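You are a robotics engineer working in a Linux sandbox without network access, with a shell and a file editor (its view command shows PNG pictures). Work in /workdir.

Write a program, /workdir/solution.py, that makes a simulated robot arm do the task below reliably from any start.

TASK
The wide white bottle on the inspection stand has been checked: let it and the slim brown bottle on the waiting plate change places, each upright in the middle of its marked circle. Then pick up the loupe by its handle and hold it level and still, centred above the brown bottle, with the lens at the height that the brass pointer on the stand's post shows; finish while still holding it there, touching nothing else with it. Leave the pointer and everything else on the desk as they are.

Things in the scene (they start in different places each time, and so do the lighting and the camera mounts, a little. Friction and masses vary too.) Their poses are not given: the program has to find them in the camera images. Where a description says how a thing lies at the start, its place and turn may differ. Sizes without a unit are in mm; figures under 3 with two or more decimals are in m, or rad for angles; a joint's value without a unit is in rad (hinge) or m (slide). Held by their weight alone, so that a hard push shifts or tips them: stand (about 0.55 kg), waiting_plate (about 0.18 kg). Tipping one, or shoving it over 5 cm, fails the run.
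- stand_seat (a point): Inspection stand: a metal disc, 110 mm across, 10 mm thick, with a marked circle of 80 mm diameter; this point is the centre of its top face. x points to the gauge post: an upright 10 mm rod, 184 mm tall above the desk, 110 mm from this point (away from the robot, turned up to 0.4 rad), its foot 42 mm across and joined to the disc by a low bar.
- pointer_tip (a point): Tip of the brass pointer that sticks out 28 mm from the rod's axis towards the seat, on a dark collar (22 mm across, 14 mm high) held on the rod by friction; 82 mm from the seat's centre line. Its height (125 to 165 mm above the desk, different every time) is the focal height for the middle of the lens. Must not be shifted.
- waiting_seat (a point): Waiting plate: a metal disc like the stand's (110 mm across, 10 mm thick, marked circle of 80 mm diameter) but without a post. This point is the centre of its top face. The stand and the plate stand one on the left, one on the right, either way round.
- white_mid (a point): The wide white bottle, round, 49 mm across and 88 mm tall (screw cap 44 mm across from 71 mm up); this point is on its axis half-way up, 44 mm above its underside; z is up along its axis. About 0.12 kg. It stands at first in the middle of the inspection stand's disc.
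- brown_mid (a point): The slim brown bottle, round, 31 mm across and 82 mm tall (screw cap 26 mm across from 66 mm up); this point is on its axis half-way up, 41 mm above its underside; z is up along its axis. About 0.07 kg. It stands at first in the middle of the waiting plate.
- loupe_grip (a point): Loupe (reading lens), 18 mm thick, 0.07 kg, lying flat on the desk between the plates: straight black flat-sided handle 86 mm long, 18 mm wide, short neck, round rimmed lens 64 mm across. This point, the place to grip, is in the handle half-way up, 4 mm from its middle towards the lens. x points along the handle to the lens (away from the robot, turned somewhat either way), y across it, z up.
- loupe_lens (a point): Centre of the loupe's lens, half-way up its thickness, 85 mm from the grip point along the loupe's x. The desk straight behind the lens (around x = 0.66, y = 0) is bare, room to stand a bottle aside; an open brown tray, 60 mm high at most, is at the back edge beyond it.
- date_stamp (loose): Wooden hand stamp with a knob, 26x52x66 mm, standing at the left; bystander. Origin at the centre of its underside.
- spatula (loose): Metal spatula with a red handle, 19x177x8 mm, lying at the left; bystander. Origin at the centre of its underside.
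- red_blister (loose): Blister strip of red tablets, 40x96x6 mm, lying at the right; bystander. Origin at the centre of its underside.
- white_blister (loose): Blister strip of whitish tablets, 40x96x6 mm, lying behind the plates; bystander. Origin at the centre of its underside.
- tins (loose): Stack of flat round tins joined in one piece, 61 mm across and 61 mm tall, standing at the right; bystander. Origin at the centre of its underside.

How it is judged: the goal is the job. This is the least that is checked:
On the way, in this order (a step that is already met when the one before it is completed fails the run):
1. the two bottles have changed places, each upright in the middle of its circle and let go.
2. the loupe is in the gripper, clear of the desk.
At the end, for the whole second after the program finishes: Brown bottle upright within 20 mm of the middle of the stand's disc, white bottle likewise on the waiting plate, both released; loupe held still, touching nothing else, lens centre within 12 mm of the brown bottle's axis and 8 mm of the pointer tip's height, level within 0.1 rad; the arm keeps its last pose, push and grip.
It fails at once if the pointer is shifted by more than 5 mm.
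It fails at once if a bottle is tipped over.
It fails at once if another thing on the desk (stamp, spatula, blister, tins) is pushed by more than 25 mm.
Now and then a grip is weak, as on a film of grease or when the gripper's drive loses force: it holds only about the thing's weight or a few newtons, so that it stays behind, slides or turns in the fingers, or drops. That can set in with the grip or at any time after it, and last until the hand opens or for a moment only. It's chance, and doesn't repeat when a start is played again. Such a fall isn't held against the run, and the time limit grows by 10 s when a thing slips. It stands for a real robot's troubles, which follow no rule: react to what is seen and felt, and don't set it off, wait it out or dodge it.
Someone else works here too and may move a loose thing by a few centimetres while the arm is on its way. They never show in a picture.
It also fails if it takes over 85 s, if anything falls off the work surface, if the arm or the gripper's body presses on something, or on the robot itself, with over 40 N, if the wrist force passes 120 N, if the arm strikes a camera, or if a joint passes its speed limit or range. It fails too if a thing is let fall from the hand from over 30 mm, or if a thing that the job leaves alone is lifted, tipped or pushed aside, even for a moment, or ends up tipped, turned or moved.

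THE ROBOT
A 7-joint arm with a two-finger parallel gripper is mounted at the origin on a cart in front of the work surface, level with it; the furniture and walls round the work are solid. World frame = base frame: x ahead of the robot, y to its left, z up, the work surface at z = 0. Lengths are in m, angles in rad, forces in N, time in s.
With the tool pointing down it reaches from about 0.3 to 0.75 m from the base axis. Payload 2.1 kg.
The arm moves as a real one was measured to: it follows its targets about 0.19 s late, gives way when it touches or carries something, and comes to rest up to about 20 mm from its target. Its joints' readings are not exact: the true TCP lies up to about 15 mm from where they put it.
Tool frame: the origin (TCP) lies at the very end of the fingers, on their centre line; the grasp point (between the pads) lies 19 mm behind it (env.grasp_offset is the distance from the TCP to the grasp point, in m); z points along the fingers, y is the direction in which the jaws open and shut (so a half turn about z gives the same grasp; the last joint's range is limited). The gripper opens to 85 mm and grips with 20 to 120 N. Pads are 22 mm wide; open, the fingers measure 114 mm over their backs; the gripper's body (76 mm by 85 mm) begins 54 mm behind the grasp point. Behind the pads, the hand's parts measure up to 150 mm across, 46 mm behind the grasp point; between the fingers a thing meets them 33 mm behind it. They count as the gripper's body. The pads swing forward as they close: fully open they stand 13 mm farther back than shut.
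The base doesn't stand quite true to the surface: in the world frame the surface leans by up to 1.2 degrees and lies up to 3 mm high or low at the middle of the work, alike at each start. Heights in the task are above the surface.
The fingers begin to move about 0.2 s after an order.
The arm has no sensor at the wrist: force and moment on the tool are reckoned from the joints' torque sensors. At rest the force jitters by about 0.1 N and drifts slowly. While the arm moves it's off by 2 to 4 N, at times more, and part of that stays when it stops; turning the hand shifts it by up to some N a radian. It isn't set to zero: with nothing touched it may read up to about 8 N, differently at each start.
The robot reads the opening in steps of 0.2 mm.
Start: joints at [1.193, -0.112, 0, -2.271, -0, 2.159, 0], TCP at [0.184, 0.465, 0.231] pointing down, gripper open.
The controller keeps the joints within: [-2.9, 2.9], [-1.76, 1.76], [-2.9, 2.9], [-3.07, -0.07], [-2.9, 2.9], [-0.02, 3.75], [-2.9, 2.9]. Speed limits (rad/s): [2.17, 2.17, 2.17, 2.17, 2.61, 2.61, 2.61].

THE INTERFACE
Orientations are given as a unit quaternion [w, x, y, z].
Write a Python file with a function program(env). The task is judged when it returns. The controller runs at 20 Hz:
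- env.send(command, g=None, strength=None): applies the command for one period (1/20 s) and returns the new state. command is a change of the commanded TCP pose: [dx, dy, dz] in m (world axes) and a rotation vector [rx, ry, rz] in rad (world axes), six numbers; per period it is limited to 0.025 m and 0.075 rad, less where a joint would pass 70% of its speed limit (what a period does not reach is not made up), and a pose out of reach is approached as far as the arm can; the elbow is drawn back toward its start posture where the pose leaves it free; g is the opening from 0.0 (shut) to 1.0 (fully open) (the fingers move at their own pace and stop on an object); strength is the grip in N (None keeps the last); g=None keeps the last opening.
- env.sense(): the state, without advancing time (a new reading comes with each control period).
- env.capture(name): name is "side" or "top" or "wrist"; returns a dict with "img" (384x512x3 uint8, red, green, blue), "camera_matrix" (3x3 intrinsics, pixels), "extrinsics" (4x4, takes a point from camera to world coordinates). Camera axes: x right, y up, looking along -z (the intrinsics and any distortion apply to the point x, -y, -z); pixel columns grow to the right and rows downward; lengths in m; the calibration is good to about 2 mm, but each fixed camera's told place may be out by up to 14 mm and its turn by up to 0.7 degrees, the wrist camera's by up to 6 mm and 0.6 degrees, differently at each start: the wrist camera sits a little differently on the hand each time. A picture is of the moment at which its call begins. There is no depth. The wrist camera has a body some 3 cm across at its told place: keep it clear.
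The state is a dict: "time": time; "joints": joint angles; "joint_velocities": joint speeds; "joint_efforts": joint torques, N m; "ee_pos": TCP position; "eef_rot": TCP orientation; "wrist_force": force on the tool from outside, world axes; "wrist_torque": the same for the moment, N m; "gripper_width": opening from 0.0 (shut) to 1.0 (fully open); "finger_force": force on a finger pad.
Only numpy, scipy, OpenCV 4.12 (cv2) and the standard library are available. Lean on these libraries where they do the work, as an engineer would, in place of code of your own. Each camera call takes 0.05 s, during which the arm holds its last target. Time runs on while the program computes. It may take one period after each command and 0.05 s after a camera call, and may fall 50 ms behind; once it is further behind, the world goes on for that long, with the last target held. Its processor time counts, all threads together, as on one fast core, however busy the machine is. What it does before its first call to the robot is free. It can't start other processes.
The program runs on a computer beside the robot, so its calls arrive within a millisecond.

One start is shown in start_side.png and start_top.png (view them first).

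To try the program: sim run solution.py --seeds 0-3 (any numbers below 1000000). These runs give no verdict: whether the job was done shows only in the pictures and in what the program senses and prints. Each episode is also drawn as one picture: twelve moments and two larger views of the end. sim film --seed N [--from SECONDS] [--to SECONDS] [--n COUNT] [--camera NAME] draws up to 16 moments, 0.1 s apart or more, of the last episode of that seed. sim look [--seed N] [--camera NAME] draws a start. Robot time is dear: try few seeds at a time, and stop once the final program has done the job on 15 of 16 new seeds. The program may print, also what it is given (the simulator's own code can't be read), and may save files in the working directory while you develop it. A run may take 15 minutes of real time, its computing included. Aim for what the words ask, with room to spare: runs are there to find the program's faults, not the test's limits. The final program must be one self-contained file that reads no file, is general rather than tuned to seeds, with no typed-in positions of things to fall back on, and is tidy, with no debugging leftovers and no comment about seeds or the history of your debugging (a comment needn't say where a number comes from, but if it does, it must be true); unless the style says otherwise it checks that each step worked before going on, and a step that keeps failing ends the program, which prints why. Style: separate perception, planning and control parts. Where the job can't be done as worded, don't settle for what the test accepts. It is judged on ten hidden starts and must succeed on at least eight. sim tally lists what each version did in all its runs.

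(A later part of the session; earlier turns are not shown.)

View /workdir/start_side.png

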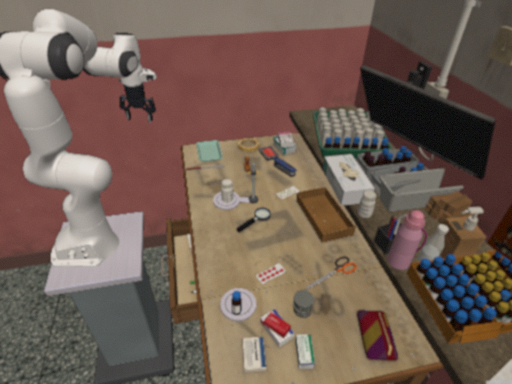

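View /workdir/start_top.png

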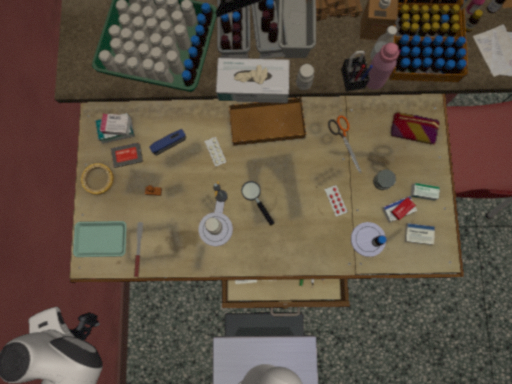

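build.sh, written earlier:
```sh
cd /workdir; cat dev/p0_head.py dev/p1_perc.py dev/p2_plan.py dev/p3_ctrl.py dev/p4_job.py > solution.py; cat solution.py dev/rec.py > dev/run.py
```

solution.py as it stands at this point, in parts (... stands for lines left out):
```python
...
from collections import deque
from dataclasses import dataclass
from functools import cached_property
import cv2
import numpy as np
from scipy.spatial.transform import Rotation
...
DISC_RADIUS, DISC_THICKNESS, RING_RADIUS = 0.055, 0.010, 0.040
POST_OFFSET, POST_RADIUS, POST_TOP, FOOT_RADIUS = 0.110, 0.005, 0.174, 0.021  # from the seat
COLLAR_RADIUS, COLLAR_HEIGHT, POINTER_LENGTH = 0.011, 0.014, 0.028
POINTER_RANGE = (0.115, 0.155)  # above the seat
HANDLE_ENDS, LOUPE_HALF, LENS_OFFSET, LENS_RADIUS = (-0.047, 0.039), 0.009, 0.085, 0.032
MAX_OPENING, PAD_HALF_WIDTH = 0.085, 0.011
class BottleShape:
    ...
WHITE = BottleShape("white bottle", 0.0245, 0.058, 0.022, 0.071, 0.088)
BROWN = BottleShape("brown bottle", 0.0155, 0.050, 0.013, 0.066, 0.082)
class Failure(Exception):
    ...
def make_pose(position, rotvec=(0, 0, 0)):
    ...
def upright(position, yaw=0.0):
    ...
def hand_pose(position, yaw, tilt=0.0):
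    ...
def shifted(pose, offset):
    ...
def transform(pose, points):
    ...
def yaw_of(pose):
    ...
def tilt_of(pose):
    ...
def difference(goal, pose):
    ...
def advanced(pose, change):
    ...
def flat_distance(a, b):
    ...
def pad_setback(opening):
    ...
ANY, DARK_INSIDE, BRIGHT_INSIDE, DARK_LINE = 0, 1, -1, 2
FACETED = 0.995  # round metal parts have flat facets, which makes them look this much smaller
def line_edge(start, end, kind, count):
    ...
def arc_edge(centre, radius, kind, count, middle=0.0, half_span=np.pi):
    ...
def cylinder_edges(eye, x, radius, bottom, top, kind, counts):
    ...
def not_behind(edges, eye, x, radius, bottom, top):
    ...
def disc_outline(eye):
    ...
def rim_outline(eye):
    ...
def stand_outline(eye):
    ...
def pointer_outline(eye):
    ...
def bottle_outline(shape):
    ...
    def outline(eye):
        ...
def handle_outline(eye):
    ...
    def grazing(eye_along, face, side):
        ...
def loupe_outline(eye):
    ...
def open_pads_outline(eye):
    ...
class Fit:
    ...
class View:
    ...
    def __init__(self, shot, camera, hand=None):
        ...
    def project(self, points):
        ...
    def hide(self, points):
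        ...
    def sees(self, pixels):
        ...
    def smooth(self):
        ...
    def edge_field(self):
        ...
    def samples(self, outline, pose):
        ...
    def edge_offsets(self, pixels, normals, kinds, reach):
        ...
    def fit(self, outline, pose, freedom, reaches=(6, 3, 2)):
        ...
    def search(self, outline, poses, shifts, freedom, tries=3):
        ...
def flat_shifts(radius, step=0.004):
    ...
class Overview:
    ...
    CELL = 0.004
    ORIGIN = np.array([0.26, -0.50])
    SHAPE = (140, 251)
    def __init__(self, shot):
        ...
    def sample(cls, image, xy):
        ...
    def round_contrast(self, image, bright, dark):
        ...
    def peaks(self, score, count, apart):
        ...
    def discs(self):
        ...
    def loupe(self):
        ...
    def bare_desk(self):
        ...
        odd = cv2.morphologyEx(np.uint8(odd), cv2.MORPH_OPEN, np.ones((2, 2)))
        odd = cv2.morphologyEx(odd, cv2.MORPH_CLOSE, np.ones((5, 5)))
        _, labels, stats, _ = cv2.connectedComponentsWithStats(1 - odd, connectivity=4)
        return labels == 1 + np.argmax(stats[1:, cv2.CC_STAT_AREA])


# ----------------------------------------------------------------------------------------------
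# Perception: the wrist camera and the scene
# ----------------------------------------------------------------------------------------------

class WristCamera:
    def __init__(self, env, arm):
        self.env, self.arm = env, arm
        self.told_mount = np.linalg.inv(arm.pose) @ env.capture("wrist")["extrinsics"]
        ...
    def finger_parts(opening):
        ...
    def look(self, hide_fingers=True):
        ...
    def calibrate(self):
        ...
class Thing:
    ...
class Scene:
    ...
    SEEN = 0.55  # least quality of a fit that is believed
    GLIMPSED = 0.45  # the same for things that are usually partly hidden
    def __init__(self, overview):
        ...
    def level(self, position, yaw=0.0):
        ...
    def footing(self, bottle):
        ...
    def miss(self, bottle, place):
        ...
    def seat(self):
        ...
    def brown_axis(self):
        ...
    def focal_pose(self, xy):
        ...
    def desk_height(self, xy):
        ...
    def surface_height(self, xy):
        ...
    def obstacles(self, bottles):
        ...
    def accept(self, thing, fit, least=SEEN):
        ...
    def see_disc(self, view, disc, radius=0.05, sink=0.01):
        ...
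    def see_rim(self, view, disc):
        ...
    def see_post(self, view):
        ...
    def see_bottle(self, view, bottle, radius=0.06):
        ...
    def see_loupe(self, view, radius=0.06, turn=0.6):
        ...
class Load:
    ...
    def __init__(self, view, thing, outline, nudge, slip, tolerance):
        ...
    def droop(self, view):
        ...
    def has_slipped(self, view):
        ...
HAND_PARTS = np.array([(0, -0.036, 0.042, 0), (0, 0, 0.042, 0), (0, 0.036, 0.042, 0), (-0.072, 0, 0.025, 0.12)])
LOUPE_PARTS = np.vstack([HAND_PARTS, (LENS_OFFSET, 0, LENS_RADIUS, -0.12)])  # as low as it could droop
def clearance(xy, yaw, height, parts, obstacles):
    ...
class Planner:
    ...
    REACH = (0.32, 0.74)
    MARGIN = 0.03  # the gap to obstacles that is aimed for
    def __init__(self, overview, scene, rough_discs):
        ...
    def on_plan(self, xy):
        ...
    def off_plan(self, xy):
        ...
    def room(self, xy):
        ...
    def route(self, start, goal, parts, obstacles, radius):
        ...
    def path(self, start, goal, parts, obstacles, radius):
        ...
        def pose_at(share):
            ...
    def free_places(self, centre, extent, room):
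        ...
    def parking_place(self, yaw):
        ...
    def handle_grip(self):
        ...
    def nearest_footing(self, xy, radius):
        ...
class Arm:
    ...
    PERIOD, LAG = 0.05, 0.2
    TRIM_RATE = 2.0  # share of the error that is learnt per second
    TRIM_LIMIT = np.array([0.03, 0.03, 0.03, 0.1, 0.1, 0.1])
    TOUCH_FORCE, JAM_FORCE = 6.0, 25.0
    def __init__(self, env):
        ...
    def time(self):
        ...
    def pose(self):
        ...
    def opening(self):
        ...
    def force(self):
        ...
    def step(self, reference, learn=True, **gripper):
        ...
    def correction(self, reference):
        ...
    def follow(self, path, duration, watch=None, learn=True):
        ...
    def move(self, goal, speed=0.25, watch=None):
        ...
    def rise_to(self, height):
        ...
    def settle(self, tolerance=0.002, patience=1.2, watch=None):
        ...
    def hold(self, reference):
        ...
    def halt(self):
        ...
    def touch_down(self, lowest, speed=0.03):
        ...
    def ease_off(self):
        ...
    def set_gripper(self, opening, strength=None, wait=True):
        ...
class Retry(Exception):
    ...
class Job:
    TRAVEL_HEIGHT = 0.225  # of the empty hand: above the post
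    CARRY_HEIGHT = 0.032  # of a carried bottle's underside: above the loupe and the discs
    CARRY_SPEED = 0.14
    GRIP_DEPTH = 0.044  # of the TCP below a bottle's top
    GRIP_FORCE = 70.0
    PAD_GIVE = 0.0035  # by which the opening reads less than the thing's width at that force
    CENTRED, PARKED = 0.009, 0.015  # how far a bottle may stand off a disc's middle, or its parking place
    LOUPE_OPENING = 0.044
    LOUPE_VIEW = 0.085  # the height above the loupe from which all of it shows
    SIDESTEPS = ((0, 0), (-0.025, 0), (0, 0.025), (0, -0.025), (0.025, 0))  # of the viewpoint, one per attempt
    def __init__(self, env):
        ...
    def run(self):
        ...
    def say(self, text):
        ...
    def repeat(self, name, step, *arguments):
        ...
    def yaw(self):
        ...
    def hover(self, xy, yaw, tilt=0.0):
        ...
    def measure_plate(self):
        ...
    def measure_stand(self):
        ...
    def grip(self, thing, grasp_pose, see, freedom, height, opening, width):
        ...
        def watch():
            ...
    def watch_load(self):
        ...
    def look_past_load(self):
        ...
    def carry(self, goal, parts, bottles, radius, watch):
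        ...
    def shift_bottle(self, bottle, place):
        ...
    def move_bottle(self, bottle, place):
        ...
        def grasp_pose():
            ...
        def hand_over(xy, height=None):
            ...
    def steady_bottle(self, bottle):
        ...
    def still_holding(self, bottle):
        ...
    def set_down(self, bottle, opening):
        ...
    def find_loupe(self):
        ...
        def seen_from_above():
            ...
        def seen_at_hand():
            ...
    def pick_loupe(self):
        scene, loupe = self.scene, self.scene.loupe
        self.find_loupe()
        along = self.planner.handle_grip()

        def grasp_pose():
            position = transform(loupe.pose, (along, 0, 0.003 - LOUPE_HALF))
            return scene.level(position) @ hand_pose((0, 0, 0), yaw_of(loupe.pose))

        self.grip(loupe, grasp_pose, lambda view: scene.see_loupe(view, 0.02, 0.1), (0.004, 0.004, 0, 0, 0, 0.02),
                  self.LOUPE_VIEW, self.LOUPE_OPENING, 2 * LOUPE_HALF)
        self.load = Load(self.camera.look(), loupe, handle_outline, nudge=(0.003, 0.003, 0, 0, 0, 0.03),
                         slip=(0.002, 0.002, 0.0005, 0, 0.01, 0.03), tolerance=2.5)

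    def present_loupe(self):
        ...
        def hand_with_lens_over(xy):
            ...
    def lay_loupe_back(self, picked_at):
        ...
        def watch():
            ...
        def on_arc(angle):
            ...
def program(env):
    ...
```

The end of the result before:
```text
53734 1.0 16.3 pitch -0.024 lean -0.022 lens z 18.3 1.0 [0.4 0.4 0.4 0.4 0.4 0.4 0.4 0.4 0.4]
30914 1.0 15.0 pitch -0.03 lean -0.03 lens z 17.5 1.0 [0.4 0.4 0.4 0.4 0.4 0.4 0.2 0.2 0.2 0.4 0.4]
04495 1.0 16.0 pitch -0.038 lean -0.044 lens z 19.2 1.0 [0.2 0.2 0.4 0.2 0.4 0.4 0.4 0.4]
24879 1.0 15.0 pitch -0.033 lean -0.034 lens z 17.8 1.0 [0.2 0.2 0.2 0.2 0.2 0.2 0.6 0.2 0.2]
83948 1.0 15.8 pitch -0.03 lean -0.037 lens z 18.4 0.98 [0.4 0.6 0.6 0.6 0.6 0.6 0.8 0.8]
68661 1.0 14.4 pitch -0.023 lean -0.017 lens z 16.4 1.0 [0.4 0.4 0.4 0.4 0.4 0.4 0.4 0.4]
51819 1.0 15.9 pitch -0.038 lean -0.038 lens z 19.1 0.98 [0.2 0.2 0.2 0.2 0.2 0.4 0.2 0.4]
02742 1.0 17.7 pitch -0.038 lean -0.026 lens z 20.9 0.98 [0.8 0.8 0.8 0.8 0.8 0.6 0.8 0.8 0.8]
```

```bash
cd /workdir; sed -i 's/tolerance=2.5/tolerance=1.8/' dev/p4_job.py; sh dev/build.sh; awk 'length>120{print FILENAME": "FNR": "length}' solution.py; python3 -m pyflakes solution.py 2>&1 | head; n=$(grep -n "Perception: the wrist camera" solution.py | cut -d: -f1); sed -n "$n,+200p" solution.py; cat dev/p3_ctrl.py
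```

```bash
cd /workdir; cat dev/p4_job.py
```

```text
# Perception: the wrist camera and the scene
# ----------------------------------------------------------------------------------------------

class WristCamera:
    def __init__(self, env, arm):
        self.env, self.arm = env, arm
        self.told_mount = np.linalg.inv(arm.pose) @ env.capture("wrist")["extrinsics"]
        self.mount = self.told_mount

    @staticmethod
    def finger_parts(opening):
        """Corners of one side's pad, finger, links and palm as far as they block the view."""
        half, end = opening / 2, -pad_setback(opening) - 0.002
        pad = [(x, half + y, end - z) for x in (-0.0105, 0.011) for y in (0, 0.0105) for z in (0, 0.036)]
        finger = [(x, half + y, end - z) for x in (-0.007, 0.008) for y, z in ((0, 0), (0.018, 0.002), (0.02, 0.036))]
        links = [(-0.012, half + 0.01, end - 0.034), (-0.012, half + 0.035, end - 0.034), (-0.012, 0.085, -0.056),
                 (0.05, 0.09, -0.06), (0.05, half, end - 0.03), (0.012, half, end - 0.03)]
        palm = [(x, y, -0.056) for x in (0.0065, 0.04) for y in (0, 0.04)]
        return pad, finger, links, palm

    def look(self, hide_fingers=True):
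        """A view, with the tool's pose at that moment as its `hand`."""
        shot = self.env.capture("wrist")
        hand = shot["extrinsics"] @ np.linalg.inv(self.told_mount)
        view = View(shot, hand @ self.mount, hand)
        if hide_fingers:
            for part in self.finger_parts(self.arm.opening):
                for side in (1, -1):
                    view.hide(transform(hand, np.multiply(part, (1, side, 1))))
        return view

    def calibrate(self):
        """Correct the mount so that the open pads appear where they are; returns whether it worked."""
        view = self.look(hide_fingers=False)
        steps = np.linspace(-0.009, 0.009, 13)
        shifts = np.stack(np.meshgrid(steps, steps, steps), axis=-1).reshape(-1, 3)
        fit = view.search(open_pads_outline, [view.hand], shifts, (0.005, 0.005, 0.005, 0, 0, 0.006))
        if fit.quality > 0.7:
            self.mount = np.linalg.inv(fit.pose) @ view.camera
        return fit.quality > 0.7


@dataclass(eq=False)
class Thing:
    name: str
    outline: object
    pose: np.ndarray
    shape: BottleShape = None


class Scene:
    """Where things are believed to be, and the measurements that keep that up to date."""

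    SEEN = 0.55  # least quality of a fit that is believed
    GLIMPSED = 0.45  # the same for things that are usually partly hidden

    def __init__(self, overview):
        stand, plate = overview.discs()
        self.stand = Thing("stand", disc_outline, stand)
        self.plate = Thing("waiting plate", disc_outline, plate)
        self.white = Thing(WHITE.name, bottle_outline(WHITE), stand, WHITE)
        self.brown = Thing(BROWN.name, bottle_outline(BROWN), plate, BROWN)
        self.loupe = Thing("loupe", loupe_outline, overview.loupe())
        self.lean = np.eye(4)  # of the desk, as the wrist camera sees it
        self.pointer_height = None  # above the seat

    def level(self, position, yaw=0.0):
        return make_pose(position) @ self.lean @ upright((0, 0, 0), yaw)

    def footing(self, bottle):
        """Where a bottle stands, judged by its middle: the outline's slight tilt is not trusted."""
        half = bottle.shape.height / 2
        return transform(bottle.pose, (0, 0, half)) - half * self.lean[:3, 2]

    def miss(self, bottle, place):
        return np.linalg.norm(self.footing(bottle)[:2] - place.pose[:2, 3])

    def seat(self):
        return self.level(self.stand.pose[:3, 3], yaw_of(self.stand.pose))

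    def brown_axis(self):
        """Where the brown bottle stands, as x and y from the stand's seat."""
        return transform(np.linalg.inv(self.seat()), self.footing(self.brown))[:2]

    def focal_pose(self, xy):
        """A level lens at the pointer's height, over a point given from the stand's seat."""
        return self.seat() @ make_pose((*xy, self.pointer_height))

    def desk_height(self, xy):
        """The leaning plane under the stand, bent to pass under the plate too."""
        stand, plate, normal = self.stand.pose[:3, 3], self.plate.pose[:3, 3], self.lean[:3, 2]
        span = (plate - stand)[:2]
        slope = -normal[:2] + span * (normal @ (plate - stand)) / (span @ span)
        return stand[2] - DISC_THICKNESS + (xy - stand[:2]) @ slope

    def surface_height(self, xy):
        height = self.desk_height(xy)
        for disc in (self.stand, self.plate):
            on_disc = np.linalg.norm(xy - disc.pose[:2, 3], axis=-1) < DISC_RADIUS
            height = np.where(on_disc, disc.pose[2, 3], height)
        return height

    def obstacles(self, bottles):
        """Rows of x, y, radius and top for the post, the pointer and bottles given as (shape, pose)."""
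        post = [(POST_OFFSET, 0, POST_TOP), (POST_OFFSET - POINTER_LENGTH, 0, POINTER_RANGE[1])]
        rows = [(x, y, radius, z) for (x, y, z), radius in zip(transform(self.stand.pose, post), (COLLAR_RADIUS, 0))]
        return np.array(rows + [(*pose[:2, 3], shape.radius, pose[2, 3] + shape.height) for shape, pose in bottles])

    def accept(self, thing, fit, least=SEEN):
        if fit.quality >= least:
            thing.pose = fit.pose
        return fit.quality >= least

    def see_disc(self, view, disc, radius=0.05, sink=0.01):
        guess = self.level(disc.pose[:3, 3], yaw_of(disc.pose))
        fit = view.search(disc_outline, [guess], flat_shifts(radius), (0.02, 0.02, sink, 0, 0, 0))
        return self.accept(disc, fit, self.GLIMPSED)

    def see_rim(self, view, disc):
        """Refine a disc's place from the parts of its edge that show past the hand."""
        fit = view.fit(rim_outline, disc.pose, (0.005, 0.005, 0.002, 0, 0, 0), (10, 6, 3, 2))
        return self.accept(disc, fit, 0.7)

    def see_post(self, view):
        """From a view of the whole stand: its turn, the desk's lean and the pointer's height."""
        if not self.see_disc(view, self.stand):
            return False
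        turns = [self.stand.pose @ upright((0, 0, 0), yaw) for yaw in np.linspace(-0.2, 0.2, 21)]
        stand = view.search(stand_outline, turns, np.zeros((1, 3)), (0.005, 0.005, 0.005, 0.02, 0.02, 0.1), 1)
        stand = view.fit(stand_outline, stand.pose, (0.005, 0.005, 0.005, 0.02, 0.02, 0.1))
        heights = np.arange(POINTER_RANGE[0] - 0.006, POINTER_RANGE[1] + 0.006, 0.001)
        pointer = view.search(pointer_outline, [stand.pose @ make_pose((POST_OFFSET, 0, 0))],
                              np.outer(heights, stand.pose[:3, 2]), (0.0005, 0.0005, 0.01, 0, 0, 0))
        brass = view.project(transform(pointer.pose, [(-x, 0, 0) for x in (0.014, 0.016, 0.018, 0.020)]))
        red, _, blue = cv2.remap(view.smooth, np.float32(brass[None]), None, cv2.INTER_LINEAR)[0].mean(axis=0)
        if stand.quality < self.SEEN or pointer.quality < self.GLIMPSED or red < 1.6 * blue:
            return False
        self.stand.pose = stand.pose
        self.lean = make_pose((0, 0, 0), np.cross((0, 0, 1), stand.pose[:3, 2]))
        self.pointer_height = (np.linalg.inv(stand.pose) @ pointer.pose)[2, 3]
        return True

    def see_bottle(self, view, bottle, radius=0.06):
        """Find a bottle that stands upright, on a disc or on the desk, near where it was."""
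        for disc in (self.stand, self.plate):
            if flat_distance(disc.pose, bottle.pose) < DISC_RADIUS:
                self.see_disc(view, disc)
        shifts = flat_shifts(radius, 0.003)
        shifts[:, 2] = self.surface_height(bottle.pose[:2, 3] + shifts[:, :2]) - bottle.pose[2, 3]
        freedom = (0.02, 0.02, 0.001, 0.04, 0.04, 0)
        fits = [view.search(bottle.outline, [self.level(bottle.pose[:3, 3])], shifts, freedom)]
        # The bottles' caps sit a little askew, so try leaning each way about the base and about the top.
        for pivot in (0, bottle.shape.height):
            point = transform(fits[0].pose, (0, 0, pivot))
            for lean in ((0.05, 0, 0), (-0.05, 0, 0), (0, 0.05, 0), (0, -0.05, 0)):
                guess = self.level(point) @ make_pose((0, 0, 0), lean) @ make_pose((0, 0, -pivot))
                if max(fit.quality for fit in fits) < 0.9:
                    fits.append(view.fit(bottle.outline, guess, freedom))
        return self.accept(bottle, max(fits, key=lambda fit: fit.quality))

    def see_loupe(self, view, radius=0.06, turn=0.6):
        xy = self.loupe.pose[:2, 3]
        position = (*xy, self.desk_height(xy) + LOUPE_HALF)
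        guesses = [self.level(position, yaw_of(self.loupe.pose) + yaw) for yaw in np.arange(-turn, turn + 0.01, 0.1)]
        fit = view.search(loupe_outline, guesses, flat_shifts(radius), (0.02, 0.02, 0.005, 0.01, 0.02, 0.1))
        return self.accept(self.loupe, fit)


class Load:
    """A gripped thing's pose in the tool frame, watched for slipping."""

    def __init__(self, view, thing, outline, nudge, slip, tolerance):
        """`nudge` and `slip` are its freedoms as the fingers close and afterwards; `tolerance` is in pixels."""
        self.outline, self.freedom, self.tolerance = outline, slip, tolerance
        fit = view.fit(outline, thing.pose, nudge, (8, 6, 3, 2))
        self.gripped = self.in_hand = np.linalg.inv(view.hand) @ fit.pose
        self.least_quality = 0.7 * fit.quality

    def droop(self, view):
        """By how much a loupe has turned nose down; it counts as hanging when its handle is not found."""
        gripped = view.hand @ self.gripped
        guesses = [gripped @ make_pose((0, 0, 0), (0, pitch, 0)) for pitch in np.arange(0, 0.85, 0.1)]
        fit = view.search(self.outline, guesses, flat_shifts(0.008, 0.002), (0.005, 0.002, 0.002, 0, 0.05, 0.02))
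        return abs(np.arcsin(fit.pose[2, 0] - gripped[2, 0])) if fit.quality > 0.7 else 1.2

    def has_slipped(self, view):
        expected = view.hand @ self.gripped
        fit = view.fit(self.outline, expected, self.freedom, (8, 4, 2))
        if fit.quality < self.least_quality:
            return True
        self.in_hand = np.linalg.inv(view.hand) @ fit.pose
        points, pixels, normals, _ = view.samples(self.outline, expected)
        moved = view.project(transform(fit.pose @ np.linalg.inv(expected), points))
        return np.abs(np.sum((moved - pixels) * normals, axis=1))[view.sees(pixels)].max() > self.tolerance


# ----------------------------------------------------------------------------------------------
# Planning
# ----------------------------------------------------------------------------------------------

# Seen from above: circles of x, y and radius in the tool frame, each with its height above the TCP.
# ----------------------------------------------------------------------------------------------
# Control
# ----------------------------------------------------------------------------------------------

class Arm:
    """Follows reference poses, with a slowly learnt trim against the arm's sag and friction."""

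    PERIOD, LAG = 0.05, 0.2
    TRIM_RATE = 2.0  # share of the error that is learnt per second
    TRIM_LIMIT = np.array([0.03, 0.03, 0.03, 0.1, 0.1, 0.1])
    TOUCH_FORCE, JAM_FORCE = 6.0, 25.0

    def __init__(self, env):
        self.env = env
        self.state = env.sense()
        self.reference = self.sent = self.pose
        self.trim = np.zeros(6)
        self.history = deque([(self.time, self.reference)], maxlen=8)
        self.forces = deque([self.state["wrist_force"]], maxlen=5)

    @property
    def time(self):
        return self.state["time"]

    @property
    def pose(self):
        turn = Rotation.from_quat(self.state["eef_rot"], scalar_first=True)
        return make_pose(self.state["ee_pos"], turn.as_rotvec())

    @property
    def opening(self):
        return self.state["gripper_width"] * MAX_OPENING

    @property
    def force(self):
        return np.mean(self.forces, axis=0)

    def step(self, reference, learn=True, **gripper):
        """One control period. Each axis learns its trim only while its reference is at rest."""
        self.state = self.env.send(self.correction(reference), **gripper)
        if learn:
            elapsed = min(self.time - self.history[-1][0], 2 * self.PERIOD)
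            earlier = min(self.history, key=lambda entry: abs(entry[0] - (self.time - 1.5 * self.LAG)))[1]
            resting = np.abs(difference(reference, earlier)) < 0.002
            self.trim += resting * self.TRIM_RATE * elapsed * difference(reference, self.pose)
            self.trim = np.clip(self.trim, -self.TRIM_LIMIT, self.TRIM_LIMIT)
        self.history.append((self.time, reference))
        self.forces.append(self.state["wrist_force"])

    def correction(self, reference):
        """The change of the commanded pose towards a trimmed reference, within one period's limits."""
        change = difference(advanced(reference, self.trim), self.sent)
        change /= max(1.0, np.linalg.norm(change[:3]) / 0.0245, np.linalg.norm(change[3:]) / 0.07)
        self.sent, self.reference = advanced(self.sent, change), reference
        return change

    def follow(self, path, duration, watch=None, learn=True):
        """Run through path(0..1) with a smooth start and stop, calling `watch` after each period."""
        start, progress, rest = self.env.sense()["time"], 0.0, self.force
        while progress < 1:
            progress = min(1.0, (self.env.sense()["time"] + self.PERIOD - start) / duration)
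            self.step(path((1 - np.cos(np.pi * progress)) / 2), learn)
            if np.linalg.norm(self.force - rest) > self.JAM_FORCE:
                self.halt()
                raise Failure("the hand ran into something")
            if watch:
                watch()

    def move(self, goal, speed=0.25, watch=None):
        """A straight move at about this mean speed."""
        start = self.reference
        change = difference(goal, start)
        duration = max(np.linalg.norm(change[:3]) / speed, np.linalg.norm(change[3:]) / 0.7) + 0.25
        self.follow(lambda share: advanced(start, share * change), duration, watch)

    def rise_to(self, height):
        if height > self.reference[2, 3]:
            self.move(shifted(self.reference, (0, 0, height - self.reference[2, 3])))

    def settle(self, tolerance=0.002, patience=1.2, watch=None):
        """Wait until the tool rests on the reference; 0.1 m of lever turns angles into lengths."""
        deadline = self.time + patience
        while True:
            before = self.pose
            self.step(self.reference)
            error, motion = (np.linalg.norm(difference(other, self.pose) * (1, 1, 1, 0.1, 0.1, 0.1))
                             for other in (self.reference, before))
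            if watch:
                watch()
            if (error < tolerance and motion < tolerance / 3) or self.time > deadline:
                return

    def hold(self, reference):
        """Keep one reference for as long as the arm needs to catch up with it."""
        for _ in range(round(1.5 * self.LAG / self.PERIOD)):
            self.step(reference, learn=False)

    def halt(self):
        """Stop where the tool is now."""
        self.state = self.env.sense()
        self.hold(self.pose)

    def touch_down(self, lowest, speed=0.03):
        """Sink until the tool is stopped or pushed back, or has come down to `lowest`; then ease off."""
        start, rest, heights = self.reference, self.force[2], []
        for depth in np.arange(0, start[2, 3] - lowest + 0.015, speed * self.PERIOD)[1:]:
            self.step(shifted(start, (0, 0, -depth)))
            heights.append(self.pose[2, 3])
            stopped = heights[-1] - self.reference[2, 3] > 0.012 and np.ptp(heights[-3:]) < 0.0005
            pushed = np.mean([force[2] for force in self.forces][-2:]) - rest > self.TOUCH_FORCE
            if stopped or pushed or heights[-1] < lowest:
                break
        self.ease_off()

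    def ease_off(self):
        """Stop pushing down, so that the tool stays where it is when it lets go."""
        self.step(shifted(self.reference, (0, 0, self.pose[2, 3] - self.reference[2, 3] - 0.001)), learn=False)

    def set_gripper(self, opening, strength=None, wait=True):
        self.step(self.reference, learn=False, g=min(1.0, opening / MAX_OPENING), strength=strength)
        openings = []
        while wait and len(openings) < 30 and (len(openings) < 7 or np.ptp(openings[-3:]) > 0.0005):
            self.step(self.reference, learn=False)
            openings.append(self.opening)
```

```text
# ----------------------------------------------------------------------------------------------
# The job
# ----------------------------------------------------------------------------------------------

class Retry(Exception):
    """The present attempt at a step has gone wrong, but another one may work."""


class Job:
    TRAVEL_HEIGHT = 0.225  # of the empty hand: above the post
    CARRY_HEIGHT = 0.032  # of a carried bottle's underside: above the loupe and the discs
    CARRY_SPEED = 0.14
    GRIP_DEPTH = 0.044  # of the TCP below a bottle's top
    GRIP_FORCE = 70.0
    PAD_GIVE = 0.0035  # by which the opening reads less than the thing's width at that force
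    CENTRED, PARKED = 0.009, 0.015  # how far a bottle may stand off a disc's middle, or its parking place
    LOUPE_OPENING = 0.044
    LOUPE_VIEW = 0.085  # the height above the loupe from which all of it shows
    SIDESTEPS = ((0, 0), (-0.025, 0), (0, 0.025), (0, -0.025), (0.025, 0))  # of the viewpoint, one per attempt

    def __init__(self, env):
        self.env = env
        self.arm = Arm(env)
        self.camera = WristCamera(env, self.arm)
        self.overview = Overview(env.capture("top"))
        self.scene = Scene(self.overview)
        self.planner = self.load = self.held_opening = self.sidestep = None
        self.loupe_lost = self.brown_in_doubt = False

    def run(self):
        scene = self.scene
        rough_discs = scene.stand.pose, scene.plate.pose
        self.repeat("measuring the waiting plate", self.measure_plate)
        self.repeat("measuring the stand", self.measure_stand)
        self.planner = Planner(self.overview, scene, rough_discs)
        parking = Thing("parking place", None, self.planner.parking_place(self.yaw))
        for bottle, place in ((scene.white, parking), (scene.brown, scene.stand), (scene.white, scene.plate)):
            self.repeat(f"moving the {bottle.name} to the {place.name}", self.shift_bottle, bottle, place)
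        self.repeat("holding the loupe over the brown bottle", self.present_loupe)

    def say(self, text):
        print(f"{self.arm.time:5.1f} s  {text}")

    def repeat(self, name, step, *arguments):
        for self.sidestep in self.SIDESTEPS:
            try:
                return step(*arguments)
            except Retry as trouble:
                self.say(f"{name}: {trouble}")
        raise Failure(f"{name} failed {len(self.SIDESTEPS)} times")

    # Looking round with the empty hand

    @property
    def yaw(self):
        """The hand faces the post, so that its narrow side is the one nearest to the pointer."""
        return yaw_of(self.scene.stand.pose)

    def hover(self, xy, yaw, tilt=0.0):
        """Rise, cross above everything to a point and take a picture there."""
        arm, height = self.arm, self.TRAVEL_HEIGHT + max(0.0, self.scene.stand.pose[2, 3] - DISC_THICKNESS)
        arm.rise_to(height - 0.01)
        arm.set_gripper(MAX_OPENING, wait=False)
        arm.move(hand_pose((*(xy + self.sidestep), height), yaw, tilt), 0.3)
        arm.settle(0.012, 0.5)
        return self.camera.look()

    def measure_plate(self):
        scene = self.scene
        self.hover(scene.plate.pose[:2, 3], self.yaw)
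        if not self.camera.calibrate():
            raise Retry("the pads are not seen clearly enough to calibrate the camera")
        if not scene.see_disc(self.camera.look(), scene.plate):
            raise Retry("it is not seen")
        scene.brown.pose = scene.plate.pose

    def measure_stand(self):
        scene = self.scene
        if not scene.see_post(self.hover(scene.stand.pose[:2, 3], self.yaw, tilt=0.44)):
            raise Retry("the post or the pointer is not seen")
        scene.white.pose = scene.stand.pose
        self.say(f"the pointer is {1000 * (scene.pointer_height + DISC_THICKNESS):.1f} mm above the desk")

    # Gripping and carrying

    def grip(self, thing, grasp_pose, see, freedom, height, opening, width):
        """Line up `height` above a thing, sink round it while watching that it stays put, and close."""
        arm = self.arm
        above = shifted(grasp_pose(), (0, 0, height))
        arm.set_gripper(opening, self.GRIP_FORCE, wait=False)
        if flat_distance(arm.reference, above) > 0.007 or arm.reference[2, 3] > above[2, 3]:
            arm.rise_to(above[2, 3])
            arm.move(above)
            arm.settle(0.004, 0.5)
            if not see(self.camera.look()) or flat_distance(above, grasp_pose()) > 0.010:
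                raise Retry("it is no longer where it was")
        seen_at = thing.pose

        def watch():
            fit = self.camera.look().fit(thing.outline, seen_at, freedom, (8, 4, 2))
            if fit.quality < Scene.SEEN or flat_distance(fit.pose, seen_at) > 0.007:
                arm.halt()
                arm.move(above)
                raise Retry("it moved as the hand came down")
            thing.pose = fit.pose

        arm.move(grasp_pose(), 0.1, watch)
        arm.step(grasp_pose())
        arm.settle(0.003, 0.8, watch)
        arm.set_gripper(0.0)
        self.held_opening = arm.opening
        if abs(arm.opening + self.PAD_GIVE - width) > 0.005:
            arm.set_gripper(opening)
            arm.move(above)
            raise Retry(f"the fingers closed to {1000 * self.held_opening:.0f} mm")

    def watch_load(self):
        if self.load.has_slipped(self.camera.look()) or self.arm.opening < self.held_opening - 0.002:
            raise Retry("it slipped in the fingers")
        if self.arm.state["finger_force"] < 0.7 * self.GRIP_FORCE:
            raise Retry("the grip has lost its force")

    def look_past_load(self):
        view = self.camera.look()
        view.hide(view.samples(self.load.outline, view.hand @ self.load.in_hand)[0])
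        return view

    def carry(self, goal, parts, bottles, radius, watch):
        obstacles = self.scene.obstacles([(bottle.shape, bottle.pose) for bottle in bottles])
        path, length = self.planner.path(self.arm.reference, goal, parts, obstacles, radius)
        turn = np.linalg.norm(difference(goal, self.arm.reference)[3:])
        self.arm.follow(path, max(length / self.CARRY_SPEED, turn / 0.4) + 0.3, watch)

    # The bottles

    def shift_bottle(self, bottle, place):
        arm, scene = self.arm, self.scene
        at_hand = flat_distance(arm.reference, bottle.pose) < 0.02 and arm.reference[2, 3] < 0.16
        if not (at_hand and scene.see_bottle(self.camera.look(), bottle, 0.02)
                or scene.see_bottle(self.hover(bottle.pose[:2, 3], self.yaw), bottle, 0.09)):
            raise Retry("it is not seen standing upright")
        allowed = self.CENTRED if place.outline else self.PARKED
        if scene.miss(bottle, place) > allowed:
            self.move_bottle(bottle, place)
        arm.rise_to(bottle.pose[2, 3] + bottle.shape.height + 0.025)
        arm.set_gripper(MAX_OPENING, wait=False)
        arm.settle(0.012, 0.3)
        if not scene.see_bottle(self.camera.look(), bottle):
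            raise Retry("it is not seen standing after the release")
        miss = scene.miss(bottle, place)
        if miss > allowed:
            raise Retry(f"it stands {1000 * miss:.0f} mm off")
        self.say(f"the {bottle.name} stands on the {place.name}, {1000 * miss:.1f} mm from the middle")

    def move_bottle(self, bottle, place):
        arm, scene, shape = self.arm, self.scene, bottle.shape
        other = scene.brown if bottle is scene.white else scene.white
        opening = min(MAX_OPENING, 2 * shape.radius + 0.036)

        def grasp_pose():
            return scene.level(scene.footing(bottle)) @ hand_pose((0, 0, shape.height - self.GRIP_DEPTH), self.yaw)

        self.grip(bottle, grasp_pose, lambda view: scene.see_bottle(view, bottle), (0.004, 0.004, 0.001, 0.01, 0.01, 0),
                  self.GRIP_DEPTH + 0.02, opening, 2 * shape.radius)
        view = self.camera.look()
        self.load = Load(view, bottle, bottle.outline, nudge=(0.003, 0.003, 0.0005, 0.03, 0.03, 0),
                         slip=(0.003, 0.003, 0.002, 0.03, 0.03, 0), tolerance=5.0)
        bottle.pose = view.hand @ self.load.gripped
        gripped_at, footing = view.hand, scene.footing(bottle)

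        def hand_over(xy, height=None):
            height = scene.desk_height(xy) + self.CARRY_HEIGHT if height is None else height
            return shifted(gripped_at, (*xy, height) - footing)

        try:
            arm.move(hand_over(footing[:2]), 0.1, self.watch_load)
            self.carry(hand_over(place.pose[:2, 3]), HAND_PARTS, [other], shape.radius, self.watch_load)
            arm.settle(0.008, 0.3, self.watch_load)
            if place.outline:
                scene.see_disc(self.look_past_load(), place, sink=0.002)
            arm.move(hand_over(place.pose[:2, 3], place.pose[2, 3] + 0.009), 0.08, self.watch_load)
            arm.settle(0.003 if place.outline else 0.006, 0.7, self.watch_load)
        except Retry:
            self.steady_bottle(bottle)
            self.set_down(bottle, opening)
            raise
        self.set_down(bottle, opening)

    def steady_bottle(self, bottle):
        """The grip is failing: stop, over the nearest place where the bottle can stand."""
        arm = self.arm
        arm.halt()
        xy = (arm.pose @ self.load.in_hand)[:2, 3]
        shift = self.planner.nearest_footing(xy, bottle.shape.radius) - xy
        if self.still_holding(bottle) and np.linalg.norm(shift) > 0.007:
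            arm.move(shifted(arm.reference, (*shift, 0)), 0.1)

    def still_holding(self, bottle):
        return self.arm.opening > 2 * (bottle.shape.cap_radius - self.PAD_GIVE)

    def set_down(self, bottle, opening):
        """Lower the bottle until it stands, and let go. A weak grip feels nothing, so the travel is bounded."""
        arm = self.arm
        underside = (arm.reference @ self.load.gripped)[:3, 3]
        gap = underside[2] - self.scene.surface_height(underside[:2])
        if self.still_holding(bottle) and gap > 0.004:
            arm.touch_down(arm.reference[2, 3] - gap - 0.004)
        bottle.pose = arm.pose @ self.load.in_hand
        arm.set_gripper(opening)

    # The loupe

    def find_loupe(self):
        """Look for it where it was; failing that, clear the top camera's view and ask that."""
        arm, scene, loupe = self.arm, self.scene, self.scene.loupe

        def seen_from_above():
            return scene.see_loupe(self.hover(transform(loupe.pose, (0.03, 0, 0))[:2], yaw_of(loupe.pose)))

        def seen_at_hand():
            if flat_distance(arm.reference, loupe.pose) > 0.03 or arm.reference[2, 3] > self.LOUPE_VIEW + 0.03:
                return False
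            arm.rise_to(loupe.pose[2, 3] + self.LOUPE_VIEW - 0.01)
            arm.settle(0.008, 0.3)
            return scene.see_loupe(self.camera.look(), 0.02, 0.1)

        if not self.loupe_lost and (seen_at_hand() or seen_from_above()):
            return
        side = np.sign(arm.reference[1, 3])
        self.hover(np.array([0.25, 0.38 * side]), 0.6 * side)
        loupe.pose = Overview(self.env.capture("top")).loupe()
        loupe.pose[:2, 3] = self.planner.off_plan(loupe.pose[:2, 3])
        if not seen_from_above():
            raise Retry("it is not seen")
        self.loupe_lost = False

    def pick_loupe(self):
        scene, loupe = self.scene, self.scene.loupe
        self.find_loupe()
        along = self.planner.handle_grip()

        def grasp_pose():
            position = transform(loupe.pose, (along, 0, 0.003 - LOUPE_HALF))
            return scene.level(position) @ hand_pose((0, 0, 0), yaw_of(loupe.pose))

        self.grip(loupe, grasp_pose, lambda view: scene.see_loupe(view, 0.02, 0.1), (0.004, 0.004, 0, 0, 0, 0.02),
                  self.LOUPE_VIEW, self.LOUPE_OPENING, 2 * LOUPE_HALF)
        self.load = Load(self.camera.look(), loupe, handle_outline, nudge=(0.003, 0.003, 0, 0, 0, 0.03),
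                         slip=(0.002, 0.002, 0.0005, 0, 0.01, 0.03), tolerance=1.8)

    def present_loupe(self):
        arm, scene = self.arm, self.scene
        if self.brown_in_doubt:
            self.shift_bottle(scene.brown, scene.stand)
            self.brown_in_doubt = False
        axis = scene.brown_axis()
        self.pick_loupe()
        picked_at, to_lens = arm.reference, make_pose((LENS_OFFSET, 0, 0))

        def hand_with_lens_over(xy):
            return scene.focal_pose(xy) @ np.linalg.inv(self.load.gripped @ to_lens)

        try:
            # From beside the stand the bottle still shows past the hand.
            beside = hand_with_lens_over((0.025, 0.09 * np.sign(scene.plate.pose[1, 3] - scene.stand.pose[1, 3])))
            arm.move(shifted(picked_at, (0, 0, beside[2, 3] - picked_at[2, 3])), 0.12, self.watch_load)
            self.carry(beside, LOUPE_PARTS, (scene.white, scene.brown), 0.0, self.watch_load)
            arm.settle(0.012, 0.2, self.watch_load)
            seen = scene.see_bottle(self.look_past_load(), scene.brown)
            if not seen or np.linalg.norm(scene.brown_axis() - axis) > 0.008:
                self.brown_in_doubt = True
                raise Retry("the bottle is not where it was left")
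            arm.move(hand_with_lens_over(axis), 0.1, self.watch_load)
            arm.settle(0.005, 0.4, self.watch_load)
            if not scene.see_rim(self.look_past_load(), scene.stand):
                self.say("the stand's edge does not show past the hand; going by the look from beside it")
            arm.move(hand_with_lens_over(axis), 0.1, self.watch_load)
            arm.settle(0.0018, 3.0, self.watch_load)
            error = np.linalg.inv(scene.focal_pose(axis)) @ arm.pose @ self.load.in_hand @ to_lens
            if np.linalg.norm(error[:3, 3]) > 0.006 or tilt_of(error) > 0.06:
                raise Retry("the lens does not come to rest in its place")
        except Retry:
            self.lay_loupe_back(picked_at)
            raise
        self.say(f"done: by the wrist camera the lens is {1000 * np.hypot(*error[:2, 3]):.1f} mm off the bottle's "
                 f"axis, {1000 * error[2, 3]:+.1f} mm off the pointer's height and tilted {tilt_of(error):.3f} rad")

    def lay_loupe_back(self, picked_at):
        """Return the loupe to where it lay, however far it has drooped, and let go."""
        arm = self.arm
        length = self.load.gripped[0, 3] + LENS_OFFSET + LENS_RADIUS

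        def watch():
            if arm.opening < LOUPE_HALF:
                raise Retry("it fell")

        def on_arc(angle):
            """The hand on a circle about the rim's far edge, so that the loupe pivots flat on that edge."""
            return picked_at @ make_pose((length * (1 - np.cos(angle)), 0, -length * np.sin(angle)))

        arm.halt()
        try:
            watch()
            if flat_distance(arm.reference, picked_at) > 0.02:
                sag = length * np.sin(min(self.load.droop(self.camera.look()) + 0.3, np.pi / 2))
                height = max(arm.reference[2, 3], self.scene.stand.pose[2, 3] + WHITE.height + sag + 0.015)
                arm.move(shifted(arm.reference, (0, 0, height - arm.reference[2, 3])), 0.2, watch)
                self.carry(shifted(picked_at, (0, 0, height - picked_at[2, 3])), LOUPE_PARTS, (), 0.0, watch)
            steepest = np.arcsin(np.clip((arm.reference[2, 3] - picked_at[2, 3]) / length, 0, 1))
            angle = min(self.load.droop(self.camera.look()) + 0.1, steepest)
            arm.move(shifted(on_arc(angle), (0, 0, arm.reference[2, 3] - on_arc(angle)[2, 3])), 0.15, watch)
            arm.move(on_arc(angle), 0.15, watch)
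            arm.follow(lambda share: on_arc(angle * (1 - share)), 0.2 + 1.2 * angle, watch, learn=False)
            arm.hold(picked_at)
            arm.ease_off()
        except Retry:
            arm.halt()
            self.loupe_lost = True
            self.brown_in_doubt |= flat_distance(arm.reference, self.scene.stand.pose) < 0.2
        arm.set_gripper(self.LOUPE_OPENING)


def program(env):
    try:
        Job(env).run()
    except Failure as reason:
        print(f"Stopped: {reason}")
```

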